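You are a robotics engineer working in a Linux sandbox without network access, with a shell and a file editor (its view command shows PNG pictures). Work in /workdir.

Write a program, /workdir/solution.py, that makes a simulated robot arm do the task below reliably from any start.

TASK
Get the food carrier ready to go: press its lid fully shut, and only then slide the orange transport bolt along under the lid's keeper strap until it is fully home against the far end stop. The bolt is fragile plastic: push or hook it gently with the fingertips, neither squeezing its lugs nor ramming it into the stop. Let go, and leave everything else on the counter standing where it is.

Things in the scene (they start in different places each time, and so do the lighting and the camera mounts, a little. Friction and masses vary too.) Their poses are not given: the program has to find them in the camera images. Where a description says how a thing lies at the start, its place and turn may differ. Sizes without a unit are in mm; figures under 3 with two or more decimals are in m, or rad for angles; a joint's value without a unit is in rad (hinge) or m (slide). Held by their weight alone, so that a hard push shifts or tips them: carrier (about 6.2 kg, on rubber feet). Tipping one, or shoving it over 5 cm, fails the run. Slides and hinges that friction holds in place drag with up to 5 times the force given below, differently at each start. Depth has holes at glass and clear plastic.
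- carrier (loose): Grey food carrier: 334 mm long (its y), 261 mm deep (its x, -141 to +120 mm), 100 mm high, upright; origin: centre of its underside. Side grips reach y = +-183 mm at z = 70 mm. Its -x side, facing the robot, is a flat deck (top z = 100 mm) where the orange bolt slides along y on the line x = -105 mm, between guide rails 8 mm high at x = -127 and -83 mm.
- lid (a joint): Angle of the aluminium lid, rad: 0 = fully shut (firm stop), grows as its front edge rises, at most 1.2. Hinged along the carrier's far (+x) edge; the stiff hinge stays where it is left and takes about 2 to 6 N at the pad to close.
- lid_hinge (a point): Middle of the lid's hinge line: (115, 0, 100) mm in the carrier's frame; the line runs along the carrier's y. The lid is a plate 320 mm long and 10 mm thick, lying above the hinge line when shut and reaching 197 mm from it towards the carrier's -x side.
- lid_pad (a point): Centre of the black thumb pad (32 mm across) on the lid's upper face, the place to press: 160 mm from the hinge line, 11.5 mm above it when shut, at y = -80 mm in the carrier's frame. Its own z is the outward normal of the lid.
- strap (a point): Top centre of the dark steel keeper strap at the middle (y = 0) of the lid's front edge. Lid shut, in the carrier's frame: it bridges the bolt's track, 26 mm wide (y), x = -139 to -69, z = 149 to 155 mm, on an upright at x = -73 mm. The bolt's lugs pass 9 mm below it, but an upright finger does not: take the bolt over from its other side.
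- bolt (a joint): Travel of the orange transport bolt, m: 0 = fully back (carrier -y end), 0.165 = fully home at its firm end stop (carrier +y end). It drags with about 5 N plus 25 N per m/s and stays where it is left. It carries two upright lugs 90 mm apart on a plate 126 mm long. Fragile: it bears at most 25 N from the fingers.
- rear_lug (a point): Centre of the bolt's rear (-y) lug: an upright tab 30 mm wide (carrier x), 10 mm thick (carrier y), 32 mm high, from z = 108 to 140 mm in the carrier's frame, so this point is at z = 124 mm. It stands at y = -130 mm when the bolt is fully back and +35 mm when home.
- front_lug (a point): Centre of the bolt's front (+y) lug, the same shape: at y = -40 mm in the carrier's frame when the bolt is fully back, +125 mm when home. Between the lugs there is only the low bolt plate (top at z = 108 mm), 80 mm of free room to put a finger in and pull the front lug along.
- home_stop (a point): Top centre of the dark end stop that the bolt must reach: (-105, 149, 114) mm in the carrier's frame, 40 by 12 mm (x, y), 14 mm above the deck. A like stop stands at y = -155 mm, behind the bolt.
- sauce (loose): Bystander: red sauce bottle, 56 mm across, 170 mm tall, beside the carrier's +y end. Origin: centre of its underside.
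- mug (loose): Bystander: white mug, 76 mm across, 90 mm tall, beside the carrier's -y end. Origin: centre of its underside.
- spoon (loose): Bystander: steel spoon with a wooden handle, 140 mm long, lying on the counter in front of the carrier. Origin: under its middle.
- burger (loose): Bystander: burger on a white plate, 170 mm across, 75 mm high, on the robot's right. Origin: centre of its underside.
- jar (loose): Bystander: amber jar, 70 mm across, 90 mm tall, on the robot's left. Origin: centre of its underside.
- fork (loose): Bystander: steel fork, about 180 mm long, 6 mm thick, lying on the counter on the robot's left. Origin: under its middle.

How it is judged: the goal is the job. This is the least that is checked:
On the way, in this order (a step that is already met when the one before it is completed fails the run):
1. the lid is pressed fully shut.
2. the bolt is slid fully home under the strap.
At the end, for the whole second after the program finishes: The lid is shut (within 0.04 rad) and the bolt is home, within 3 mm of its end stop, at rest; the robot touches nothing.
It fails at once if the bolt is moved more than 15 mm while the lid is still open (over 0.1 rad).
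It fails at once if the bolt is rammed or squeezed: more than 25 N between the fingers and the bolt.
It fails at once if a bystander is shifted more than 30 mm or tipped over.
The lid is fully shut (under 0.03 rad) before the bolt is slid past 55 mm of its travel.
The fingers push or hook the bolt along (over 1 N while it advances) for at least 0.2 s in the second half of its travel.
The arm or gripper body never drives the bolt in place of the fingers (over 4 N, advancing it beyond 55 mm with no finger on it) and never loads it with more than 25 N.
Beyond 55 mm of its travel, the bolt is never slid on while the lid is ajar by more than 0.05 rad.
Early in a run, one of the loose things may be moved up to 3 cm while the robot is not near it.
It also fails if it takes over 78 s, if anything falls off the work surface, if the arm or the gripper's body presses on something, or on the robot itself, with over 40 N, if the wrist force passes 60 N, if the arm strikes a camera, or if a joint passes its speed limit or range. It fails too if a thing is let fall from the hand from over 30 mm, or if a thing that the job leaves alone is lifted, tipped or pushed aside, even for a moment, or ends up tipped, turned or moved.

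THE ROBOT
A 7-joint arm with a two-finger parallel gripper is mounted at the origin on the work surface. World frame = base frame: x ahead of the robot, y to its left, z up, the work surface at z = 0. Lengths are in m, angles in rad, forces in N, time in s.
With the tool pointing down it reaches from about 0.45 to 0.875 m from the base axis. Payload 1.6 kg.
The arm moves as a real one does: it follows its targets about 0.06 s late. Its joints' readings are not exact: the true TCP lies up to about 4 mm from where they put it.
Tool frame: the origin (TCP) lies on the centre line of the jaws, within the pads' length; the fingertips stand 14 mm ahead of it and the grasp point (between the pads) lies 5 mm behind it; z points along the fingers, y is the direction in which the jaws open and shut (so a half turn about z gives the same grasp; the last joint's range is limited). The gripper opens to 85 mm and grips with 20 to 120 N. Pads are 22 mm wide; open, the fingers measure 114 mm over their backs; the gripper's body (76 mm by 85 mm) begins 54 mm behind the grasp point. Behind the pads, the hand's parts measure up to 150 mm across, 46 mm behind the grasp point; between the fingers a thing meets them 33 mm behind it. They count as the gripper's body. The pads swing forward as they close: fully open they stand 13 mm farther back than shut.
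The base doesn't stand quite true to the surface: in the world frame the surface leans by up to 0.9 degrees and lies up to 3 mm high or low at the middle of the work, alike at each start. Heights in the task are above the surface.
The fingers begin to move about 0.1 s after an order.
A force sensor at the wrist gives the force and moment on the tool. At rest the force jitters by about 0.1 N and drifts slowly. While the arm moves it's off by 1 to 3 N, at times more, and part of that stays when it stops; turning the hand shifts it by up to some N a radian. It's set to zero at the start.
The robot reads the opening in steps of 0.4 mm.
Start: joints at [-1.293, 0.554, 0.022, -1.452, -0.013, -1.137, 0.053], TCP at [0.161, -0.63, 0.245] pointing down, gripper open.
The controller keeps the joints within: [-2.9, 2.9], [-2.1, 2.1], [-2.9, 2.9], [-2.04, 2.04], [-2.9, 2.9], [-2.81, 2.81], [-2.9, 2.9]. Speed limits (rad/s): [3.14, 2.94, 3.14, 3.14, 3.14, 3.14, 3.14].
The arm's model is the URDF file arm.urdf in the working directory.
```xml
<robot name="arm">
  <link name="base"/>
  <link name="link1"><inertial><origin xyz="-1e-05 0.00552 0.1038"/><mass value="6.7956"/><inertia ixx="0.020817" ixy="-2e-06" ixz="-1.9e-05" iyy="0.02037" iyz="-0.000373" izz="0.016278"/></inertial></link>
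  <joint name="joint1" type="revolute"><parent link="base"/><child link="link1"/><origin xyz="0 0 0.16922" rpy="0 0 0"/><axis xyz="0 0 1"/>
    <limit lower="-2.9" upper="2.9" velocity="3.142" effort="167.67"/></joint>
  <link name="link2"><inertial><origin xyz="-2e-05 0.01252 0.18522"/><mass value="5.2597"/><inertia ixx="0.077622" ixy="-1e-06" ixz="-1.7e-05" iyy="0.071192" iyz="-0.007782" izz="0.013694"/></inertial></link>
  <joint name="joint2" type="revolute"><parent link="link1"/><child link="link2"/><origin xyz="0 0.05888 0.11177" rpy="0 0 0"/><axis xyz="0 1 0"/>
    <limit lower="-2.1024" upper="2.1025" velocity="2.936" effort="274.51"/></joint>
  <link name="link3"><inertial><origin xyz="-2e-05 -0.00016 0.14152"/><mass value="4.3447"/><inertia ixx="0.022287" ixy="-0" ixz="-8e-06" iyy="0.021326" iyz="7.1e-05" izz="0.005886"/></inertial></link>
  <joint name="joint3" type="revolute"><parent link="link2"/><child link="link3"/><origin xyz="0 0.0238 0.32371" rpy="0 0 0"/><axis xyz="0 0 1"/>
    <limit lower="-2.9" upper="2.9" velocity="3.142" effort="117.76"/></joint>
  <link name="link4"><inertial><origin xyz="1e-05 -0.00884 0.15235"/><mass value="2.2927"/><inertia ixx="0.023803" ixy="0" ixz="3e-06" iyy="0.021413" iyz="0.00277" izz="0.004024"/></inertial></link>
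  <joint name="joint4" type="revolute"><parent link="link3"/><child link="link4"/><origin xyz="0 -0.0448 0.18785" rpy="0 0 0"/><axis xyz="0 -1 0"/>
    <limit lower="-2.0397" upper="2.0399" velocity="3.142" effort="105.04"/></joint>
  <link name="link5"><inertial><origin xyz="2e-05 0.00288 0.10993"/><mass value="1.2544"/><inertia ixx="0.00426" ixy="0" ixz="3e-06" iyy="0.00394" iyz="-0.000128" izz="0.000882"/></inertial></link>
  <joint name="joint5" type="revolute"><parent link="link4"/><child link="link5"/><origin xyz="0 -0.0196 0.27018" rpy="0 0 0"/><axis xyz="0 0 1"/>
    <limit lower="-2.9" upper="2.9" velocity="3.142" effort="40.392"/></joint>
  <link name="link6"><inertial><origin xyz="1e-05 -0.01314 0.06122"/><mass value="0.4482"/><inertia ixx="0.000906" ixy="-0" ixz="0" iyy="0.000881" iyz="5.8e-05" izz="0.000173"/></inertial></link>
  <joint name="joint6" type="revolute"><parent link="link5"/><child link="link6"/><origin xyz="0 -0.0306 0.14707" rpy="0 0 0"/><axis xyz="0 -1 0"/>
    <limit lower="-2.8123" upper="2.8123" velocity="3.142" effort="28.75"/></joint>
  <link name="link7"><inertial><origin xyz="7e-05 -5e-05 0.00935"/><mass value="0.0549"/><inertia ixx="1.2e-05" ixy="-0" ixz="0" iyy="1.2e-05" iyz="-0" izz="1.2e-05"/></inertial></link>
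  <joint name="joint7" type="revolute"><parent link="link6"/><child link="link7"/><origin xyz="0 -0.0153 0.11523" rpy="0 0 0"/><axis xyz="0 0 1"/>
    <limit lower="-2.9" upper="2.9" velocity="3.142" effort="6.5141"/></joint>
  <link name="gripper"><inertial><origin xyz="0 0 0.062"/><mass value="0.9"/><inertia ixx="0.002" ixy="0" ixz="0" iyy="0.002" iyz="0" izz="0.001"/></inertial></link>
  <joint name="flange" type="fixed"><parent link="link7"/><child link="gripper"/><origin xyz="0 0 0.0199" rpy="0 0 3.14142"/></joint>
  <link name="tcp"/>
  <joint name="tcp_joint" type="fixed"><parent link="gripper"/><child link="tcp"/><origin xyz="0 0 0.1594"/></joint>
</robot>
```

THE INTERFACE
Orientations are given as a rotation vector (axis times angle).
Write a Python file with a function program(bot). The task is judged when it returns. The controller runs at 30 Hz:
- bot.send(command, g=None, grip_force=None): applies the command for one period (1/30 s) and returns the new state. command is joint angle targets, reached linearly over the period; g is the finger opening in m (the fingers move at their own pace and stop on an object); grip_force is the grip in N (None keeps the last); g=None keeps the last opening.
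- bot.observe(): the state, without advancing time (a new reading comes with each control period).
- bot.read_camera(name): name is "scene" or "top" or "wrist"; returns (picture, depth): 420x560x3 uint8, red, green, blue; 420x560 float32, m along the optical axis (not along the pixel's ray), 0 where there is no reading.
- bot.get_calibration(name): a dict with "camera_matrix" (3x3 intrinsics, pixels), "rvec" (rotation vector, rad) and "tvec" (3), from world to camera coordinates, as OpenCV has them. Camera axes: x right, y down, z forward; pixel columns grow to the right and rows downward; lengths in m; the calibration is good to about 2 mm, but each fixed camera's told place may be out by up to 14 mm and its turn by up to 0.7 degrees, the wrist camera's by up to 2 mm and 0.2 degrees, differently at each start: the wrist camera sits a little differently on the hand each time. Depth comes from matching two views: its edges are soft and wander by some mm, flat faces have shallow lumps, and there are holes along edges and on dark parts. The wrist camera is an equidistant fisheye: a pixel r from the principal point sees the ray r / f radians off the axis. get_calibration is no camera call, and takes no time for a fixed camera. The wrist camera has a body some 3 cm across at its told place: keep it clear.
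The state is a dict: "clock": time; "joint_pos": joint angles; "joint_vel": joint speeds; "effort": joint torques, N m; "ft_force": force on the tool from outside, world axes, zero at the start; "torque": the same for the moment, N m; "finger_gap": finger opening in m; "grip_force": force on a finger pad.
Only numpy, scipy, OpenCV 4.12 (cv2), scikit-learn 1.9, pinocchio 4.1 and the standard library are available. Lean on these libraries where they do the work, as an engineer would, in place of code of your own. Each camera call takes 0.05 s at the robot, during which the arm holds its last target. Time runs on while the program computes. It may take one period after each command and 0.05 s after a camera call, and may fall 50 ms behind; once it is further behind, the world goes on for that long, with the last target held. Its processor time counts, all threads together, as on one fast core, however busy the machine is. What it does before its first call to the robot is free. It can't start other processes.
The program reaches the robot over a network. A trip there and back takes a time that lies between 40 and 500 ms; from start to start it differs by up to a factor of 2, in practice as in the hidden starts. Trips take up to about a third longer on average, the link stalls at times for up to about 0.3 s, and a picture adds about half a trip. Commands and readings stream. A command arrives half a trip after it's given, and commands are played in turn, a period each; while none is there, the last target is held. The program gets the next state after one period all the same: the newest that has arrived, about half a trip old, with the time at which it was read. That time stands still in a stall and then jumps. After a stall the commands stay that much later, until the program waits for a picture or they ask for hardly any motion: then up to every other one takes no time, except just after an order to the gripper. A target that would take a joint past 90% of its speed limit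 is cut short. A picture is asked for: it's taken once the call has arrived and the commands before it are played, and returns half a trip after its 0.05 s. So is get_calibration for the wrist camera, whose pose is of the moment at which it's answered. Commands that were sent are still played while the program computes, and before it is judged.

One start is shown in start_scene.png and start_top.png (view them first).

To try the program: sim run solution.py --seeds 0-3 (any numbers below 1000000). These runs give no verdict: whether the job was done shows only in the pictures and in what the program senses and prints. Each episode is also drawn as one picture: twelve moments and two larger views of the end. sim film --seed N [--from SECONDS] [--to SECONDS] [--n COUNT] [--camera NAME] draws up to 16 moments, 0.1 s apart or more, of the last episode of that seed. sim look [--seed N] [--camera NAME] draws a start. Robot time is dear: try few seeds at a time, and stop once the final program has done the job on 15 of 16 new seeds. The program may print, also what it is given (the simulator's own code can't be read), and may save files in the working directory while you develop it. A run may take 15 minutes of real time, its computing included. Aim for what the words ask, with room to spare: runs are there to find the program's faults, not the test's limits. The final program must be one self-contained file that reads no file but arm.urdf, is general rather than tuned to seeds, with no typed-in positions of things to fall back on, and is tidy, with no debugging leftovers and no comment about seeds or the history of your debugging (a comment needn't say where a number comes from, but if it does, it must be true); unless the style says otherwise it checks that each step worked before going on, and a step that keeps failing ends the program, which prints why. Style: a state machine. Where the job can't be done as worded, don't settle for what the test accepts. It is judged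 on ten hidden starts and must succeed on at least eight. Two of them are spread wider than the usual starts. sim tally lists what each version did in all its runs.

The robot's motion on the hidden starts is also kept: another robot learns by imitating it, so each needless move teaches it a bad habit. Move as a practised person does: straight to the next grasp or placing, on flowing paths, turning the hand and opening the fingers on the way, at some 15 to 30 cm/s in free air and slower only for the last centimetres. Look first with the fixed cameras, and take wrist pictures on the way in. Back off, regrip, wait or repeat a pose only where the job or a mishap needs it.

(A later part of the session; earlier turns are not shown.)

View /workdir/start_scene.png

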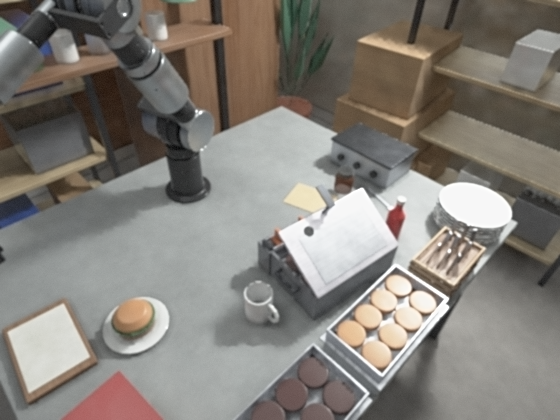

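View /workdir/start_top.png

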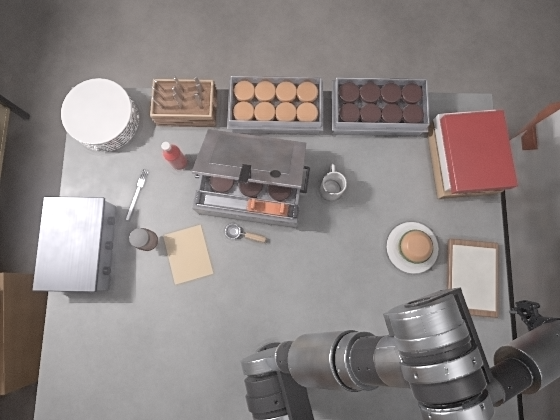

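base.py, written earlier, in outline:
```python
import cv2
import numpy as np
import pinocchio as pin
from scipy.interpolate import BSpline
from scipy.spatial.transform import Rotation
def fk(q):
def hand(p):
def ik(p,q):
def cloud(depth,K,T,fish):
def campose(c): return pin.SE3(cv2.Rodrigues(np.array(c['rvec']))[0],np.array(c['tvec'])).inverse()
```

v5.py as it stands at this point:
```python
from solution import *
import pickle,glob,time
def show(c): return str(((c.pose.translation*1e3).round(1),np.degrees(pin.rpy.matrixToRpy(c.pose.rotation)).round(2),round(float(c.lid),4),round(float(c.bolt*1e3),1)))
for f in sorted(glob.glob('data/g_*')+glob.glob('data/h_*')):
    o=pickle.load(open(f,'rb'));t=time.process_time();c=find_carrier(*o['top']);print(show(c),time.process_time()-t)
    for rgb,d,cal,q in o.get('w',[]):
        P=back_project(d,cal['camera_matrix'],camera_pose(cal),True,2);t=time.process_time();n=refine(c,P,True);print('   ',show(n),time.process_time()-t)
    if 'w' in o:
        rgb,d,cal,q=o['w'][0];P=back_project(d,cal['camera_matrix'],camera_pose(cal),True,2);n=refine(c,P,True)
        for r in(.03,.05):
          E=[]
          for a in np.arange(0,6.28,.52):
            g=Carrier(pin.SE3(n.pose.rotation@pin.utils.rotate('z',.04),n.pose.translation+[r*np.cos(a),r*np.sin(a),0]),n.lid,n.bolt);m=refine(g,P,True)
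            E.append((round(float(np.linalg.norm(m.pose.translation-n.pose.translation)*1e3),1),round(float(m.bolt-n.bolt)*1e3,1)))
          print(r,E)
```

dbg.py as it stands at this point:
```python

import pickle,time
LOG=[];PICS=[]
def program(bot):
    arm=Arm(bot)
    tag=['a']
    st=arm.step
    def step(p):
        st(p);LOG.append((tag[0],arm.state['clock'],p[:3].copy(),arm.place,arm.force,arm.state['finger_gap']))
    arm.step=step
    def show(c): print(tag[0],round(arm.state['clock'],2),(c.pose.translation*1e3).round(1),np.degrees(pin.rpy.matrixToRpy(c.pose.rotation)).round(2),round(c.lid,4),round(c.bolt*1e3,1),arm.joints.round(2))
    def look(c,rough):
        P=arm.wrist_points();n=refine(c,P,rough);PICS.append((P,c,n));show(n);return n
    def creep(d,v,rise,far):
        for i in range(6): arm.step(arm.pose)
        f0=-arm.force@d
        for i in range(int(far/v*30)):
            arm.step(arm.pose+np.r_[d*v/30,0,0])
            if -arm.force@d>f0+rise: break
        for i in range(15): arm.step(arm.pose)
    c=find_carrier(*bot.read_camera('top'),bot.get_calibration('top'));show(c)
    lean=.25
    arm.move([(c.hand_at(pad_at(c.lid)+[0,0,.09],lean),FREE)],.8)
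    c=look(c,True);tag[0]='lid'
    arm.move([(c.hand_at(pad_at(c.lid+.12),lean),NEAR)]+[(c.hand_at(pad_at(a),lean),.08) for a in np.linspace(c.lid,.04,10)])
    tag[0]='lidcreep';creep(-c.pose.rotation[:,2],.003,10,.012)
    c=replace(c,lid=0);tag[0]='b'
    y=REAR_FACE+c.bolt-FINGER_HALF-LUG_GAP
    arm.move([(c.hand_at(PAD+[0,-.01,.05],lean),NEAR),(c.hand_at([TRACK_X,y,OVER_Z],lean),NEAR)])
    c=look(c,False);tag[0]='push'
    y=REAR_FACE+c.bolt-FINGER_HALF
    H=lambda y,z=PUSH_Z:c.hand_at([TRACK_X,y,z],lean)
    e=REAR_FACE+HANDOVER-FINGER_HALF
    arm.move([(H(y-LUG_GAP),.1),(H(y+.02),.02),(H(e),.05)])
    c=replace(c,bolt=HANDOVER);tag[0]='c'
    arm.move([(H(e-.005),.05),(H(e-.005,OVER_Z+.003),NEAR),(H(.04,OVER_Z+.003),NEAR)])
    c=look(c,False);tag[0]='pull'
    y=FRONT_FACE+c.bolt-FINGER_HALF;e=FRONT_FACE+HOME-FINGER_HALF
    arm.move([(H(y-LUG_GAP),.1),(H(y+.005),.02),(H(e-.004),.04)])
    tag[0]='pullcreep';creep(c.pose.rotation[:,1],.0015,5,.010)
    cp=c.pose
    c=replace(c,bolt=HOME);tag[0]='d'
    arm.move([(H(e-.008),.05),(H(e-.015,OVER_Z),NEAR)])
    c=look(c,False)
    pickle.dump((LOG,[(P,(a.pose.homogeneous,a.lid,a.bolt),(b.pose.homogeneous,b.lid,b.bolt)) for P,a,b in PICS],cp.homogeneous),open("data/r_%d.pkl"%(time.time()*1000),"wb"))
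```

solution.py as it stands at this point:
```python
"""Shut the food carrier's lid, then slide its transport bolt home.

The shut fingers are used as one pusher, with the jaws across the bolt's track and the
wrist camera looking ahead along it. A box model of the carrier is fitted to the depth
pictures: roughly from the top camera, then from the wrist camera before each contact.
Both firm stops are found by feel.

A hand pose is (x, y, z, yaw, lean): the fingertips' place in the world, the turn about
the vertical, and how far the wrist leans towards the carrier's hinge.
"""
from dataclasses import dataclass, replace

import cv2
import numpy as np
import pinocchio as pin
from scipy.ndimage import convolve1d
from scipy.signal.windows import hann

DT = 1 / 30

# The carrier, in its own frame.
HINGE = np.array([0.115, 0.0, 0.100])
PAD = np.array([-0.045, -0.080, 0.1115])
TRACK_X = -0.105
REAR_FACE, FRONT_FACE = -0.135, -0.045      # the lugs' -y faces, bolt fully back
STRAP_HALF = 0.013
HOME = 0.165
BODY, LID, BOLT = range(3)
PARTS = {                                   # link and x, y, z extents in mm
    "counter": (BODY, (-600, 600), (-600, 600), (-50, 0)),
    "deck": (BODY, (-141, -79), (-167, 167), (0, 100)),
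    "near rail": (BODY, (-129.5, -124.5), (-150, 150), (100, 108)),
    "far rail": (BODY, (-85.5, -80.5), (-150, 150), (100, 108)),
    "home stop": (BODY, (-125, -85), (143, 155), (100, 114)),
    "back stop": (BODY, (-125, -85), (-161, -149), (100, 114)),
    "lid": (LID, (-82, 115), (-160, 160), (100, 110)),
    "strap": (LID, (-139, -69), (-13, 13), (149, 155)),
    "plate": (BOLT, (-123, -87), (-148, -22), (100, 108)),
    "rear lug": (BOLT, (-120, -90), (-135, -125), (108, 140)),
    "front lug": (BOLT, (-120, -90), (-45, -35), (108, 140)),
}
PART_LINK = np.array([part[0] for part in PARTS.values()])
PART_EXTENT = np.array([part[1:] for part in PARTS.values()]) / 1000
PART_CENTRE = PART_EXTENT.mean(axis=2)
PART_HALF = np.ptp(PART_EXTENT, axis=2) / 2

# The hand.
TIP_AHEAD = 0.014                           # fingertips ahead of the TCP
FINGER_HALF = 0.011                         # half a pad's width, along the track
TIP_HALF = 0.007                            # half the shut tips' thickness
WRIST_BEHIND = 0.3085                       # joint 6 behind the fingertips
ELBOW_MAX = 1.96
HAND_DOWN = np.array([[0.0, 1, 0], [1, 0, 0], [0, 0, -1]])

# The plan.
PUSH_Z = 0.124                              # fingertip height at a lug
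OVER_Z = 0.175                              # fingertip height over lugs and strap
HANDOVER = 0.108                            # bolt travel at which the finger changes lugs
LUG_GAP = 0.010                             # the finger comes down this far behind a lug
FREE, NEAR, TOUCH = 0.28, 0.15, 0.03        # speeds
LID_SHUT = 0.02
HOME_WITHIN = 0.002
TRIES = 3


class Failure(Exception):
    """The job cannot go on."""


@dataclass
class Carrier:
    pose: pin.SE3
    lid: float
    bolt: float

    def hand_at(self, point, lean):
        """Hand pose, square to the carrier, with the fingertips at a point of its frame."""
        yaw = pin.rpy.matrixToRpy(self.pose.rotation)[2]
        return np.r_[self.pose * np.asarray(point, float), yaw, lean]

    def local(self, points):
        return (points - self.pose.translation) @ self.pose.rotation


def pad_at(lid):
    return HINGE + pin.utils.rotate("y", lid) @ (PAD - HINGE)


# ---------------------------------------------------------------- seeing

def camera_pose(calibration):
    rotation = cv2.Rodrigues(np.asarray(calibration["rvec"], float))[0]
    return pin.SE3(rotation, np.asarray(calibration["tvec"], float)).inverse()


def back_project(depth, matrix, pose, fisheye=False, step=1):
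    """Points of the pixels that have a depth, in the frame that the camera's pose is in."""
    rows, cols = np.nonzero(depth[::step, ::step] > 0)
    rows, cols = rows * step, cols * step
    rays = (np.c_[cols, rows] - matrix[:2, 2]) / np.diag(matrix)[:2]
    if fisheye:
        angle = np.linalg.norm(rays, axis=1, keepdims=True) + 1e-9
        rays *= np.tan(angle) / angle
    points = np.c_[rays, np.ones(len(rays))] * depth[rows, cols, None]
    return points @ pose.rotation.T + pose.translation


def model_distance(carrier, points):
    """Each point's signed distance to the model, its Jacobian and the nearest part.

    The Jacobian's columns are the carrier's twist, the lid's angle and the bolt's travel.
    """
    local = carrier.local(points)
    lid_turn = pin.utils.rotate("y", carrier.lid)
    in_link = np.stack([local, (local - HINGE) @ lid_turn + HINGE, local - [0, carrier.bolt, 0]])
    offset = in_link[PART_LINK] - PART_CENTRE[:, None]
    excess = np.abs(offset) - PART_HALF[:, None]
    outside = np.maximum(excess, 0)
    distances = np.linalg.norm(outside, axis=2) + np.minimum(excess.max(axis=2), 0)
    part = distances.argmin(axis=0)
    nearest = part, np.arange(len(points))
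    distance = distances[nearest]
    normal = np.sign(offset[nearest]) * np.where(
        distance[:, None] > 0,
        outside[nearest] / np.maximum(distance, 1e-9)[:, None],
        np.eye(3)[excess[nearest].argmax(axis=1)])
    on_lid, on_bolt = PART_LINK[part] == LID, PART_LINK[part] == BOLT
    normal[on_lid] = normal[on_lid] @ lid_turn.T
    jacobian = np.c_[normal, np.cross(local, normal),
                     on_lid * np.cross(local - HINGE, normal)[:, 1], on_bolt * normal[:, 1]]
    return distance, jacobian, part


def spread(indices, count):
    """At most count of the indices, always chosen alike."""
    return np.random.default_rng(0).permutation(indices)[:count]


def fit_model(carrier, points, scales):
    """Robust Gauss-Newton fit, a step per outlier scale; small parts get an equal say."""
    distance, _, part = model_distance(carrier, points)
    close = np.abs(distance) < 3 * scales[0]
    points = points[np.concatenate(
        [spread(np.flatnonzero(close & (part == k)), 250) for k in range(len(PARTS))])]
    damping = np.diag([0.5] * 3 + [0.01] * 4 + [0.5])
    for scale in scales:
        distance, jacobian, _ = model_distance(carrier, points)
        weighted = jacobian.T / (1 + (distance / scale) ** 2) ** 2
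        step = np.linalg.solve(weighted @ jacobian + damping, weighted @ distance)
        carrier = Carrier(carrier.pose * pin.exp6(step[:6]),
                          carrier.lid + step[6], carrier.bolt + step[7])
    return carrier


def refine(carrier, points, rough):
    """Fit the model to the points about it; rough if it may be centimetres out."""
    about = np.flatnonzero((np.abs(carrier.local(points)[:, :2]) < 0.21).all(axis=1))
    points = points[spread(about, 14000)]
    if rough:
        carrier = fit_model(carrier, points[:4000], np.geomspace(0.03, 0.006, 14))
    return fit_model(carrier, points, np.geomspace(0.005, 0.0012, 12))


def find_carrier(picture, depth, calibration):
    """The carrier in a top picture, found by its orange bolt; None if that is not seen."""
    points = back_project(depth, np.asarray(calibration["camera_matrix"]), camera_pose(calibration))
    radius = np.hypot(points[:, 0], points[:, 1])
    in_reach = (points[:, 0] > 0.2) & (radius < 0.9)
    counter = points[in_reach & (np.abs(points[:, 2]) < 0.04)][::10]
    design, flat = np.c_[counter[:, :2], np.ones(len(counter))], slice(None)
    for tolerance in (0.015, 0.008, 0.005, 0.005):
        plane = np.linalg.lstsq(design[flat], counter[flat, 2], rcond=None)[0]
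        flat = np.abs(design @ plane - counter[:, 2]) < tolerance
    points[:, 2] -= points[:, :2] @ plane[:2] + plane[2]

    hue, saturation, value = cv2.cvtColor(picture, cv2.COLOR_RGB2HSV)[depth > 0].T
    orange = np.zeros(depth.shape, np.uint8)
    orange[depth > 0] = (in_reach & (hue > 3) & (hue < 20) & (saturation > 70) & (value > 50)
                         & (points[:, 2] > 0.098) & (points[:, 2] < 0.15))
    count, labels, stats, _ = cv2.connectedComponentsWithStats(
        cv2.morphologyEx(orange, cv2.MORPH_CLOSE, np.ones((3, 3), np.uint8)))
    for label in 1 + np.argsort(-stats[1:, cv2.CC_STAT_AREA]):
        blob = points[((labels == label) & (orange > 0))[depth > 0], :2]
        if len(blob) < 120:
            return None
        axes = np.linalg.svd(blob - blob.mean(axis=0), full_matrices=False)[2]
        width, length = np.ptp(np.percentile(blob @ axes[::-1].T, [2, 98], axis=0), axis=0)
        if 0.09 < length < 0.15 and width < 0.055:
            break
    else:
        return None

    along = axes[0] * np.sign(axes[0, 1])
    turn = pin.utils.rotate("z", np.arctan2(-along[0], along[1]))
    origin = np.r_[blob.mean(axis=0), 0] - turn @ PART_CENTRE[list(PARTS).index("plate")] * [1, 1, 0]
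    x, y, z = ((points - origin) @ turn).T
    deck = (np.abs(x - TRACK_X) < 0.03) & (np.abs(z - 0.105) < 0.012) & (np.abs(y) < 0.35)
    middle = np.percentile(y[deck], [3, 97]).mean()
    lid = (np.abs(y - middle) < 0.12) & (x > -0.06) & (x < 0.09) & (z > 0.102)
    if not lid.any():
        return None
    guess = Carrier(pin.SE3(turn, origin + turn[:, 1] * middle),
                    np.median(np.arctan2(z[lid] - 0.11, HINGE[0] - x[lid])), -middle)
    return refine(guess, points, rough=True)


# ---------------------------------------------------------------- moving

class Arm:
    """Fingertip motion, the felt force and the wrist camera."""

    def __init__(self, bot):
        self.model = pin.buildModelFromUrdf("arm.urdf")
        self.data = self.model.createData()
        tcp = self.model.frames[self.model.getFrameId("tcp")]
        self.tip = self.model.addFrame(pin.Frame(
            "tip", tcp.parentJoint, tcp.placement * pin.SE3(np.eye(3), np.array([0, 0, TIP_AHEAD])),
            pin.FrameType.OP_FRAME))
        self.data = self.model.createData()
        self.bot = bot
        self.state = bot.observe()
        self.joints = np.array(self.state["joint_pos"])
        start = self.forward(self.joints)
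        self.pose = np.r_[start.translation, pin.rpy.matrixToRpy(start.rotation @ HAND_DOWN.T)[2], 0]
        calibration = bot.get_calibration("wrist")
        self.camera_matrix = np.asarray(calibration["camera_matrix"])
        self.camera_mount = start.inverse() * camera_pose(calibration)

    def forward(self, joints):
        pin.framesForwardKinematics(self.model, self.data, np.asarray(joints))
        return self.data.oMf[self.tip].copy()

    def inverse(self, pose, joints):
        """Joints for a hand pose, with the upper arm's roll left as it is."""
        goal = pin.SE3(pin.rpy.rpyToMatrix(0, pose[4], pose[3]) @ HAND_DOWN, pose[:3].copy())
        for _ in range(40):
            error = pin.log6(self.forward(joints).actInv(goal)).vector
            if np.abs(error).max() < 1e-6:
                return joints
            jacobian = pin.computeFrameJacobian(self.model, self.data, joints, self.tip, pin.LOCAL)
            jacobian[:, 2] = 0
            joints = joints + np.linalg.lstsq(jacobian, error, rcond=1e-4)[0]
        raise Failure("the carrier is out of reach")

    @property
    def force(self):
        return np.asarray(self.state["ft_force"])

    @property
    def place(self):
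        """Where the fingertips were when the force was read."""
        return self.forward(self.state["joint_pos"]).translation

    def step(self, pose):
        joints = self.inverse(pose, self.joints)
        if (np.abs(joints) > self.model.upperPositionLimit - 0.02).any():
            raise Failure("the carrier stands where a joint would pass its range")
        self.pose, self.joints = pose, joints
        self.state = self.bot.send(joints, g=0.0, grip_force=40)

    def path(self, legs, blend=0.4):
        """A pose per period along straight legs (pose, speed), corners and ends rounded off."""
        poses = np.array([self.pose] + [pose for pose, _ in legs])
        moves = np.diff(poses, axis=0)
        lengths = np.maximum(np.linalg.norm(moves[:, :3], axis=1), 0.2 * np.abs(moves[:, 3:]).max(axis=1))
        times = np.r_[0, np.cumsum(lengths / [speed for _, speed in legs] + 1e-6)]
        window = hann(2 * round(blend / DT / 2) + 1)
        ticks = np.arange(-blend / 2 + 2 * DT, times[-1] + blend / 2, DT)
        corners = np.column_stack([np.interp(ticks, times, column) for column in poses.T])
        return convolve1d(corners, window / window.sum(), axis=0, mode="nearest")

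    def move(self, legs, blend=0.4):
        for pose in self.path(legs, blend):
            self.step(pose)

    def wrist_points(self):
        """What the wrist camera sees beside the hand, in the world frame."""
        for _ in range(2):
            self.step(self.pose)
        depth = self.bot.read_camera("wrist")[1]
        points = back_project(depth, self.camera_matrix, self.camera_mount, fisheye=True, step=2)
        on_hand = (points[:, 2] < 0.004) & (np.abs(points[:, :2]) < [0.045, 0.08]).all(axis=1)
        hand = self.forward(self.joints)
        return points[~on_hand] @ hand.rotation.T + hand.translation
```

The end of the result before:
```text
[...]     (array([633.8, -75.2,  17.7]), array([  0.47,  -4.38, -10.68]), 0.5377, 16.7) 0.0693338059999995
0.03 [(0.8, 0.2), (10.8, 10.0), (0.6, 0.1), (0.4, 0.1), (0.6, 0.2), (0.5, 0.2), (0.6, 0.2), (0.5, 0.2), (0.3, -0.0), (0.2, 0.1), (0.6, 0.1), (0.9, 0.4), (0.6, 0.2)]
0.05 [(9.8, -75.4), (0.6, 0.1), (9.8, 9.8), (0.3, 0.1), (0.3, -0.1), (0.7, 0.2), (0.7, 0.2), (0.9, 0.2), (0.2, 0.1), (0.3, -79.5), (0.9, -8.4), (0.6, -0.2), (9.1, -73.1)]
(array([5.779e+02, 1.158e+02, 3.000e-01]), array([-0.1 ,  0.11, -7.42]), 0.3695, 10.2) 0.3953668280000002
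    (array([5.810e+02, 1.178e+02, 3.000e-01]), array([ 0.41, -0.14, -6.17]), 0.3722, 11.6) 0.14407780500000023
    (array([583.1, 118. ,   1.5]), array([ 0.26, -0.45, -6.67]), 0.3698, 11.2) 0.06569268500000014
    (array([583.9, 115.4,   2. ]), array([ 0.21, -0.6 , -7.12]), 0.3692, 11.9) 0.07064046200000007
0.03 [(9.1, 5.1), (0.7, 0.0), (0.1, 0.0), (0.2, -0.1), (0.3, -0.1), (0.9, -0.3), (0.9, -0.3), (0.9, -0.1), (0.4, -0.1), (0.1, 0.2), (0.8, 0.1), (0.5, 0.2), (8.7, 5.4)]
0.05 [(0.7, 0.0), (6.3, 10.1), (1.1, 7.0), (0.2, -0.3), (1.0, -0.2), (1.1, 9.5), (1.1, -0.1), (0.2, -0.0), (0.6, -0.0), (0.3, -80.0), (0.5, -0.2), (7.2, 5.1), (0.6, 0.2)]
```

```bash
cd /workdir; python3 - <<'E'
s=open('solution.py').read()
a=s.index('def fit_model');b=s.index('def find_carrier')
s=s[:a]+'''def fit_model(carrier, points, scales, bolt_free):
    """Robust Gauss-Newton fit, a step per outlier scale; small parts get an equal say."""
    x, y, z = carrier.local(points).T
    points = points[~((x > -0.079) & (np.abs(y) < 0.19) & (z < 0.095))]     # the food inside
    distance, _, part = model_distance(carrier, points)
    close = np.abs(distance) < 3 * scales[0]
    points = points[np.concatenate(
        [spread(np.flatnonzero(close & (part == k)), len(points) // 50) for k in range(len(PARTS))])]
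    damping = np.diag([0.2] * 3 + [0.005] * 4 + [0.2 if bolt_free else 1e6])
    for scale in scales:
        distance, jacobian, _ = model_distance(carrier, points)
        weighted = jacobian.T / (1 + (distance / scale) ** 2) ** 2
        step = np.linalg.solve(weighted @ jacobian + damping, weighted @ distance)
        carrier = Carrier(carrier.pose * pin.exp6(step[:6]),
                          carrier.lid + step[6], carrier.bolt + step[7])
    return carrier


def refine(carrier, points, rough):
    """Fit the model to the points about it; rough if it may be centimetres out."""
    about = np.flatnonzero((np.abs(carrier.local(points)[:, :2]) < 0.21).all(axis=1))
    points = points[spread(about, 14000)]
    if rough:
        for scale in (0.03, 0.02, 0.012, 0.007):
            carrier = fit_model(carrier, points[:4000], [scale] * 6, bolt_free=False)
    carrier = fit_model(carrier, points[:7000], np.geomspace(0.007, 0.003, 8), bolt_free=True)
    return fit_model(carrier, points, np.geomspace(0.003, 0.0012, 8), bolt_free=True)


'''+s[b:]
s=s.replace("    in_reach = (points[:, 0] > 0.2) & (radius < 0.9)\n","    in_reach = (points[:, 0] > 0.2) & (radius < 0.9)\n")
open('solution.py','w').write(s)
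s=open('v5.py').read()
s=s.replace("def show","""def cl(d,cal,q):
    import base
    H=base.fk(q);P=back_project(d,cal['camera_matrix'],H.inverse()*camera_pose(cal),True,2)
    P=P[~((P[:,2]<.004)&(abs(P[:,:2])<[.045,.08]).all(1))];return P@H.rotation.T+H.translation
def show""").replace("P=back_project(d,cal['camera_matrix'],camera_pose(cal),True,2)","P=cl(d,cal,q)")
open('v5.py','w').write(s)
E
OMP_NUM_THREADS=1 OPENBLAS_NUM_THREADS=1 python3 v5.py
```

```text
(array([ 5.83e+02, -2.53e+01,  4.00e-01]), array([-0.07,  0.04,  8.6 ]), 0.4722, 11.8) 0.13095458699999996
(array([ 5.754e+02, -1.820e+01,  1.000e-01]), array([ 0.22,  0.15, -6.89]), 0.5891, 20.7) 0.12686061000000004
(array([562.7, -29.4,   1. ]), array([-0.22, -0.03,  2.28]), 0.6771, 27.5) 0.11709734500000002
(array([ 572.7, -131.4,    0.9]), array([ 0.1 , -0.13,  2.55]), 0.3916, 14.6) 0.12027542400000002
(array([536. ,  45.2,   0.7]), array([0.1 , 0.04, 0.84]), 0.7424, 18.1) 0.10925231499999999
(array([611.7, -64.4,   1. ]), array([  0.09,  -0.16, -10.29]), 0.6012, 12.2) 0.11410781699999983
(array([5.777e+02, 1.145e+02, 5.000e-01]), array([ 0.2 , -0.02, -7.32]), 0.3659, 12.9) 0.12383480999999996
(array([577.3,  68.8,   1.1]), array([  0.24,  -0.09, -25.06]), 0.4677, 27.0) 0.11579293999999996
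(array([612.3, -63.4,   0.7]), array([-0.14, -0.13, -9.89]), 0.6004, 12.0) 0.11106937500000003
    (array([623.6, -65.8,   1.5]), array([ 0.2 , -0.51, -9.02]), 0.5941, 11.2) 0.08045967199999993
    (array([623.3, -65. ,   2. ]), array([ 0.02, -0.49, -8.93]), 0.5916, 11.2) 0.08432732800000009
    (array([621.8, -65.2,   1.2]), array([-0.  , -0.18, -8.92]), 0.5929, 11.2) 0.07045923400000009
0.03 [(1.3, 0.3), (9.2, 0.1), (4.1, 0.2), (0.2, -0.0), (0.2, -0.0), (0.3, 0.1), (0.2, 0.1), (0.2, -0.0), (0.2, 0.1), (0.1, 0.2), (1.3, 0.1), (1.1, 0.0), (9.5, 0.1)]
0.05 [(0.3, 0.0), (0.7, -0.1), (9.5, 0.1), (0.4, 0.1), (1.1, 0.1), (1.2, 0.1), (0.2, 0.1), (1.2, 0.3), (0.2, 0.4), (0.4, 0.1), (1.2, 0.1), (1.1, 0.2), (11.2, 1.4)]
(array([ 5.777e+02,  1.152e+02, -1.000e-01]), array([ 0.02,  0.23, -7.28]), 0.3718, 11.2) 0.12163722200000038
    (array([581.6, 118.1,   1.1]), array([ 0.47, -0.51, -6.17]), 0.3717, 11.5) 0.08133819999999936
    (array([581.5, 118.6,   1.6]), array([ 0.26, -0.51, -6.25]), 0.3733, 11.6) 0.08794349099999987
    (array([581.2, 117.1,   1.7]), array([ 0.16, -0.56, -6.45]), 0.3746, 11.7) 0.08982343999999998
0.03 [(1.3, 0.2), (8.2, 0.2), (0.2, 0.1), (0.2, 0.0), (0.2, -0.0), (0.1, 0.1), (0.3, 0.1), (0.2, -0.1), (0.2, 0.2), (0.3, 0.1), (1.3, 0.2), (12.0, 3.0), (11.0, 4.5)]
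0.05 [(10.9, 6.0), (12.2, 2.5), (8.4, 2.4), (0.3, 0.2), (0.1, 0.0), (0.1, 0.1), (1.3, 0.1), (1.2, 0.2), (0.2, 0.1), (0.5, -0.0), (1.0, 0.1), (1.3, 0.1), (12.8, 10.4)]
```

```bash
cd /workdir; python3 - <<'E'
s=open('solution.py').read()
s=s.replace("def fit_model(carrier, points, scales, bolt_free):","def fit_model(carrier, points, scales, free):")
s=s.replace("""    damping = np.diag([0.2] * 3 + [0.005] * 4 + [0.2 if bolt_free else 1e6])
""","""    damping = np.diag(np.where(free, [0.2] * 3 + [0.005] * 4 + [0.2], 1e9))
""")
s=s.replace("[scale] * 6, bolt_free=False)","[scale] * 5, PLACE_ONLY)").replace("bolt_free=True","EVERYTHING")
s=s.replace("""
# The hand.
""","""PLACE_ONLY = np.array([1, 1, 1, 0, 0, 1, 0, 0], bool)     # of twist, lid and bolt
EVERYTHING = np.ones(8, bool)

# The hand.
""")
s=s.replace("""def back_project(""","""def without_smear(depth):
    \"\"\"Blank the pixels where the depth slides from one surface to another.\"\"\"
    kernel = np.ones((3, 3), np.uint8)
    span = cv2.dilate(depth, kernel) - cv2.erode(np.where(depth > 0, depth, np.inf), kernel)
    return np.where(span < 0.04 * depth, depth, 0)


def back_project(""")
s=s.replace('depth = self.bot.read_camera("wrist")[1]','depth = without_smear(self.bot.read_camera("wrist")[1])')
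open('solution.py','w').write(s)
s=open('v5.py').read()
s=s.replace("back_project(d,","back_project(without_smear(d),").replace("n.lid,n.bolt)","c.lid,c.bolt)")
open('v5.py','w').write(s)
E
OMP_NUM_THREADS=1 OPENBLAS_NUM_THREADS=1 python3 v5.py
```

```text
(array([ 5.826e+02, -2.500e+01,  1.000e-01]), array([-0.03,  0.16,  8.66]), 0.4923, 11.9) 0.15971276699999992
(array([ 5.748e+02, -1.810e+01, -5.000e-01]), array([ 0.01,  0.43, -6.96]), 0.611, 20.0) 0.14444773600000005
(array([ 5.622e+02, -2.810e+01,  3.000e-01]), array([-0.17, -0.01,  2.26]), 0.7021, 26.2) 0.11711091699999998
(array([ 572.6, -130.2,    0.7]), array([ 0.28, -0.01,  2.48]), 0.3906, 13.6) 0.1151064719999999
(array([5.362e+02, 4.430e+01, 4.000e-01]), array([0.02, 0.07, 0.81]), 0.7433, 18.7) 0.10260755599999993
(array([611.3, -64.2,   1.1]), array([  0.14,  -0.12, -10.39]), 0.6038, 12.1) 0.10626830600000003
(array([5.774e+02, 1.146e+02, 3.000e-01]), array([ 0.18,  0.01, -7.31]), 0.3676, 12.8) 0.11481267300000009
(array([577.7,  69.4,   1.5]), array([  0.38,  -0.32, -24.85]), 0.4671, 26.8) 0.11365027500000013
(array([611.1, -62.5,  -0. ]), array([ -0.08,   0.15, -10.05]), 0.6272, 10.8) 0.11078553399999991
    (array([ 6.228e+02, -6.590e+01,  6.000e-01]), array([ 0.12, -0.14, -9.04]), 0.6193, 11.3) 0.08042237300000021
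    (array([622.3, -64.6,   2.7]), array([ 0.11, -0.68, -8.94]), 0.5949, 11.2) 0.0761697990000001
    (array([622.5, -64. ,   1.6]), array([-0.08, -0.38, -8.21]), 0.6444, 11.1) 0.06792197499999997
0.03 [(0.2, 0.3), (0.2, 0.1), (0.2, -0.0), (0.1, -0.0), (0.1, 0.0), (0.0, 0.1), (0.1, 0.1), (0.3, -0.0), (0.3, 0.0), (0.3, -0.0), (0.2, -0.0), (0.1, -0.0), (0.3, 0.1)]
0.05 [(0.3, 0.1), (0.6, 0.0), (0.1, 0.1), (0.2, 0.1), (0.2, -0.0), (0.3, 0.1), (0.1, 0.0), (0.2, 0.1), (0.2, -0.1), (0.2, 0.2), (0.3, 0.1), (0.2, 0.1), (0.4, 0.1)]
(array([5.773e+02, 1.149e+02, 5.000e-01]), array([ 0.  , -0.04, -7.38]), 0.372, 11.4) 0.11042529900000009
    (array([581.5, 118. ,   1.1]), array([ 0.49, -0.52, -6.2 ]), 0.3717, 11.6) 0.07892034100000078
    (array([581.8, 118.9,   1.5]), array([ 0.32, -0.45, -6.05]), 0.3716, 11.7) 0.08508371700000072
    (array([581.3, 116.8,   1.6]), array([ 0.13, -0.51, -6.59]), 0.376, 11.5) 0.08838532900000029
0.03 [(0.1, 0.3), (0.3, 0.1), (0.2, 0.1), (0.2, 0.1), (0.1, 0.2), (0.2, -0.1), (0.1, 0.0), (0.2, 0.1), (0.1, -0.1), (0.2, 0.1), (0.3, -0.0), (0.5, -0.0), (0.2, 0.2)]
0.05 [(12.1, 10.1), (0.5, 0.1), (0.3, 0.1), (0.1, 0.1), (0.1, 0.0), (0.1, 0.2), (0.1, 0.1), (0.2, -0.0), (0.3, 0.1), (0.5, 0.1), (0.5, 0.2), (0.5, -0.0), (19.0, 8.2)]
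```

```bash
cd /workdir; python3 - <<'E'
s=open('solution.py').read()
s=s.replace("(100, 108)","(80, 108)").replace("(100, 114)","(80, 114)").replace("(100, 110)","(80, 110)").replace("(149, 155)","(135, 155)").replace("(108, 140)","(80, 140)")
s=s.replace("PARTS = {                                   # link and x, y, z extents in mm","# Link and x, y, z extents in mm. Undersides are set low, so that they attract no points.\nPARTS = {")
s=s.replace("np.geomspace(0.007, 0.003, 8)","np.geomspace(0.008, 0.003, 8)")
s=s.replace("np.median(np.arctan2(z[lid] - 0.11, HINGE[0] - x[lid])), -middle)","np.median(np.arctan2(rise, run) - np.arcsin(0.01 / np.hypot(rise, run))), -middle)")
s=s.replace("    guess = Carrier(","    rise, run = z[lid] - HINGE[2], HINGE[0] - x[lid]\n    guess = Carrier(")
open('solution.py','w').write(s)
E
OMP_NUM_THREADS=1 OPENBLAS_NUM_THREADS=1 python3 v5.py
```

```text
(array([583.3, -26. ,   0.6]), array([ 0.03, -0.17,  8.57]), 0.4729, 12.6) 0.13498797799999995
(array([575.5, -18.4,   0. ]), array([ 0.09, -0.01, -6.87]), 0.591, 21.1) 0.109357433
(array([563.4, -28.5,   1.2]), array([-0.05, -0.35,  2.57]), 0.6794, 27.0) 0.10850374399999996
(array([ 572.6, -130.4,    0.6]), array([ 0.09, -0.27,  2.31]), 0.3931, 13.2) 0.11706085099999997
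(array([5.362e+02, 4.430e+01, 3.000e-01]), array([-0.03,  0.04,  0.83]), 0.7428, 18.6) 0.10776916299999995
(array([ 6.115e+02, -6.510e+01,  6.000e-01]), array([  0.06,  -0.07, -10.4 ]), 0.6011, 12.6) 0.10770276100000009
(array([5.778e+02, 1.151e+02, 4.000e-01]), array([ 0.17, -0.14, -7.44]), 0.3672, 11.9) 0.11156588500000009
(array([577.4,  68.8,   1. ]), array([  0.23,  -0.23, -25.03]), 0.4678, 26.7) 0.11395130399999998
(array([ 6.12e+02, -6.31e+01,  4.00e-01]), array([-0.11, -0.12, -9.97]), 0.602, 11.4) 0.10611209399999999
    (array([623.7, -65.9,   1.6]), array([ 0.17, -0.56, -8.98]), 0.5939, 11.3) 0.07673731500000014
    (array([623.5, -64.9,   2.1]), array([ 0.06, -0.47, -8.96]), 0.5911, 11.1) 0.07657648499999992
    (array([622.5, -65.8,   1.4]), array([-0.06, -0.31, -9.16]), 0.5913, 11.1) 0.06692818300000014
0.03 [(27.0, -1.7), (0.6, 0.0), (0.4, -0.0), (0.1, 9.9), (0.3, 0.0), (0.3, -0.1), (0.2, 0.1), (0.3, -0.0), (0.2, 0.1), (0.4, -0.1), (0.5, -0.1), (0.6, -0.0), (8.5, -0.5)]
0.05 [(28.6, -1.3), (28.4, 7.8), (0.6, 0.0), (0.2, 0.0), (0.3, -0.0), (0.1, 0.0), (0.3, -0.1), (0.3, -0.1), (0.2, 0.1), (0.5, 0.1), (0.6, 0.2), (17.5, 5.1), (27.3, 1.1)]
(array([5.776e+02, 1.160e+02, 1.000e-01]), array([-0.03,  0.06, -7.47]), 0.3712, 10.2) 0.11132103099999968
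    (array([581.4, 118.1,   1.2]), array([ 0.56, -0.48, -6.19]), 0.3711, 11.7) 0.0808752230000005
    (array([581.9, 119. ,   1.6]), array([ 0.29, -0.5 , -6.  ]), 0.3717, 11.7) 0.08623900100000004
    (array([581.3, 116.9,   1.7]), array([ 0.17, -0.54, -6.57]), 0.3749, 11.5) 0.08559238800000024
0.03 [(0.2, 0.1), (0.3, -0.0), (0.2, -0.1), (0.2, -0.1), (0.1, -0.0), (0.2, -0.1), (0.2, -0.1), (0.2, 0.0), (0.2, -0.1), (0.3, 0.0), (0.5, -0.0), (0.4, -0.1), (0.3, -0.0)]
0.05 [(32.1, 8.7), (0.6, 0.0), (0.2, -0.0), (0.1, -0.1), (0.1, 0.0), (0.1, 0.0), (0.1, -0.1), (0.3, -0.2), (0.2, -0.1), (0.4, -0.1), (0.4, 0.0), (39.1, -2.5), (30.9, 4.2)]
```

```bash
cd /workdir; python3 - <<'E'
s=open('solution.py').read()
s=s.replace("(80, 108)","(100, 108)").replace("(80, 114)","(100, 114)").replace("(80, 110)","(100, 110)").replace("(135, 155)","(149, 155)").replace("(80, 140)","(108, 140)")
s=s.replace("# Link and x, y, z extents in mm. Undersides are set low, so that they attract no points.\nPARTS = {","PARTS = {                                   # link and x, y, z extents in mm")
a=s.index('def model_distance');b=s.index('def find_carrier')
s=s[:a]+'''def part_offsets(carrier, points):
    """Points from the centre of each part, along the part's axes: (part, point, axis)."""
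    local = carrier.local(points)
    in_lid = (local - HINGE) @ pin.utils.rotate("y", carrier.lid) + HINGE
    return np.stack([local, in_lid, local - [0, carrier.bolt, 0]])[PART_LINK] - PART_CENTRE[:, None]


def model_distance(carrier, points, eye):
    """Each point's signed distance to the model, its Jacobian and the nearest part.

    A point inside a part is measured from the faces that the camera at eye can see.
    The Jacobian's columns are the carrier's twist, the lid's angle and the bolt's travel.
    """
    offset = part_offsets(carrier, points)
    excess = np.abs(offset) - PART_HALF[:, None]
    outside = np.maximum(excess, 0)
    part = np.einsum("pna,pna->pn", outside, outside).argmin(axis=0)
    offset, outside = offset[part, np.arange(len(part))], outside[part, np.arange(len(part))]
    gap = np.linalg.norm(outside, axis=1)

    view = part_offsets(carrier, eye[None])[part, 0]
    sunk = np.where(np.abs(view) > PART_HALF[part], PART_HALF[part] - np.sign(view) * offset, np.inf)
    distance = np.where(gap > 0, gap, -sunk.min(axis=1))
    normal = np.where(gap[:, None] > 0,
                      np.sign(offset) * outside / (gap[:, None] + 1e-12),
                      np.sign(view) * np.eye(3)[sunk.argmin(axis=1)])

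    on_lid, on_bolt = PART_LINK[part] == LID, PART_LINK[part] == BOLT
    normal[on_lid] = normal[on_lid] @ pin.utils.rotate("y", carrier.lid).T
    local = carrier.local(points)
    jacobian = np.c_[normal, np.cross(local, normal),
                     on_lid * np.cross(local - HINGE, normal)[:, 1], on_bolt * normal[:, 1]]
    return distance, jacobian, part


def spread(items, count):
    """A fair sample of at most count items."""
    return items[np.random.default_rng(0).permutation(len(items))[:count]]


def search_model(carrier, points, eye):
    """Slide the model over the counter to where it meets the most raised points."""
    raised = spread(points[carrier.local(points)[:, 2] > 0.09], 500)
    steps = np.linspace(-0.06, 0.06, 11)
    shifts = np.array([(x, y, 0) for x in steps for y in steps]) @ carrier.pose.rotation.T
    distance = model_distance(carrier, (raised - shifts[:, None]).reshape(-1, 3), eye)[0]
    score = (1 / (1 + (distance / 0.006) ** 2)).reshape(len(shifts), -1).sum(axis=1)
    return replace(carrier, pose=pin.SE3(np.eye(3), shifts[score.argmax()]) * carrier.pose)


def fit_model(carrier, points, eye, scales):
    """Robust Gauss-Newton fit, a step per outlier scale; small parts get an equal say."""
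    x, y, z = carrier.local(points).T
    points = points[~((x > -0.079) & (np.abs(y) < 0.19) & (z < 0.095))]     # the food inside
    distance, _, part = model_distance(carrier, points, eye)
    close = np.abs(distance) < 3 * scales[0]
    points = np.concatenate(
        [spread(points[close & (part == k)], len(points) // 50) for k in range(len(PARTS))])
    damping = np.diag([0.2] * 3 + [0.005] * 4 + [0.2])
    for scale in scales:
        distance, jacobian, _ = model_distance(carrier, points, eye)
        weighted = jacobian.T / (1 + (distance / scale) ** 2) ** 2
        step = np.linalg.solve(weighted @ jacobian + damping, weighted @ distance)
        carrier = Carrier(carrier.pose * pin.exp6(step[:6]),
                          carrier.lid + step[6], carrier.bolt + step[7])
    return carrier


def refine(carrier, points, eye, rough):
    """Fit the model to the points about it; rough if it may be centimetres out."""
    points = spread(points[(np.abs(carrier.local(points)[:, :2]) < 0.21).all(axis=1)], 14000)
    if rough:
        carrier = search_model(carrier, points, eye)
        carrier = fit_model(carrier, points[:7000], eye, np.geomspace(0.012, 0.007, 8))
    carrier = fit_model(carrier, points[:7000], eye, np.geomspace(0.008, 0.003, 8))
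    return fit_model(carrier, points, eye, np.geomspace(0.003, 0.0012, 8))


'''+s[b:]
s=s.replace("""PLACE_ONLY = np.array([1, 1, 1, 0, 0, 1, 0, 0], bool)     # of twist, lid and bolt
EVERYTHING = np.ones(8, bool)
""","")
s=s.replace("refine(guess, points, rough=True)","refine(guess, points, camera.translation, rough=False)")
s=s.replace("""    points = back_project(depth, np.asarray(calibration["camera_matrix"]), camera_pose(calibration))""","""    camera = camera_pose(calibration)
    points = back_project(depth, np.asarray(calibration["camera_matrix"]), camera)""")
s=s.replace("hand.rotation.T + hand.translation","hand.rotation.T + hand.translation, hand * self.camera_mount.translation")
open('solution.py','w').write(s)
s=open('v5.py').read()
s=s.replace("P,True","P,camera_pose(cal).translation,True")
open('v5.py','w').write(s)
s=open('dbg.py').read()
s=s.replace("refine(c,P,rough)","refine(c,*P,rough)")
open('dbg.py','w').write(s)
E
OMP_NUM_THREADS=1 OPENBLAS_NUM_THREADS=1 python3 v5.py
```

```text
(array([ 5.842e+02, -2.370e+01,  2.000e-01]), array([-0.02,  0.03,  9.24]), 0.4694, 10.7) 0.09173272700000001
(array([ 5.764e+02, -1.860e+01, -1.000e-01]), array([ 0.23,  0.13, -6.99]), 0.5871, 20.0) 0.07586622700000001
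(array([ 5.64e+02, -2.80e+01,  3.00e-01]), array([-0.11, -0.05,  2.48]), 0.6756, 24.5) 0.07326088399999997
(array([ 5.744e+02, -1.310e+02, -2.000e-01]), array([0.22, 0.07, 2.9 ]), 0.3904, 15.0) 0.06946707399999996
(array([ 5.37e+02,  4.56e+01, -3.00e-01]), array([0.09, 0.25, 0.93]), 0.7392, 17.8) 0.07333796800000003
(array([ 6.129e+02, -6.580e+01,  2.000e-01]), array([ -0.04,   0.12, -10.68]), 0.5956, 10.1) 0.07281764499999999
(array([ 5.791e+02,  1.154e+02, -4.000e-01]), array([ 0.19,  0.13, -7.04]), 0.3648, 13.6) 0.0804541219999999
(array([579.3,  70.2,   0.6]), array([  0.39,  -0.  , -24.85]), 0.4629, 26.4) 0.08323367199999998
(array([ 6.132e+02, -6.470e+01, -1.000e-01]), array([ -0.03,  -0.05, -10.22]), 0.5987, 9.9) 0.07864639500000004
    (array([623.7, -65.8,   1.7]), array([ 0.21, -0.61, -9.03]), 0.5941, 11.2) 0.13037730200000008
    (array([623.3, -64.8,   2. ]), array([ 0.09, -0.43, -8.89]), 0.5914, 11.3) 0.09462509499999983
    (array([622.3, -65.8,   1.1]), array([-0.07, -0.22, -9.15]), 0.5925, 11.2) 0.09348046899999995
0.03 [(0.2, 0.2), (0.3, 0.1), (0.2, 0.1), (0.2, 0.1), (0.2, 0.1), (0.2, 0.0), (0.4, 0.1), (0.1, 0.2), (0.1, 0.1), (0.2, 0.1), (0.5, 0.0), (0.4, 0.1), (0.3, 0.2)]
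0.05 [(0.3, 0.2), (0.3, 0.3), (0.2, 0.0), (0.2, 0.1), (0.3, 0.1), (0.4, 0.1), (0.1, 0.2), (0.4, 0.1), (0.5, 0.3), (0.4, 0.0), (0.6, 0.1), (0.5, 0.2), (0.1, 0.1)]
(array([5.792e+02, 1.158e+02, 2.000e-01]), array([ 0.02,  0.05, -7.28]), 0.3682, 11.3) 0.07418191000000007
    (array([580.9, 118.4,   1.4]), array([ 0.56, -0.55, -6.06]), 0.3723, 11.7) 0.09427670299999935
    (array([581.8, 118.8,   1.7]), array([ 0.28, -0.59, -6.05]), 0.3725, 11.8) 0.1040237270000004
    (array([581.3, 116.8,   1.6]), array([ 0.17, -0.53, -6.62]), 0.3756, 11.6) 0.113460656
0.03 [(0.4, -0.0), (0.4, -0.0), (0.2, -0.1), (0.4, -0.1), (0.3, 0.0), (0.4, -0.1), (0.3, -0.1), (0.2, -0.1), (0.3, -0.0), (0.3, 0.0), (0.4, -0.1), (0.6, -0.0), (0.5, -0.1)]
0.05 [(0.5, -0.0), (0.5, -0.0), (0.1, 0.0), (0.1, -0.0), (2.3, 0.0), (0.2, 0.0), (0.2, -0.1), (0.3, -0.0), (0.4, -0.1), (0.4, -0.1), (0.4, -0.2), (0.7, 0.0), (0.4, -0.0)]
```

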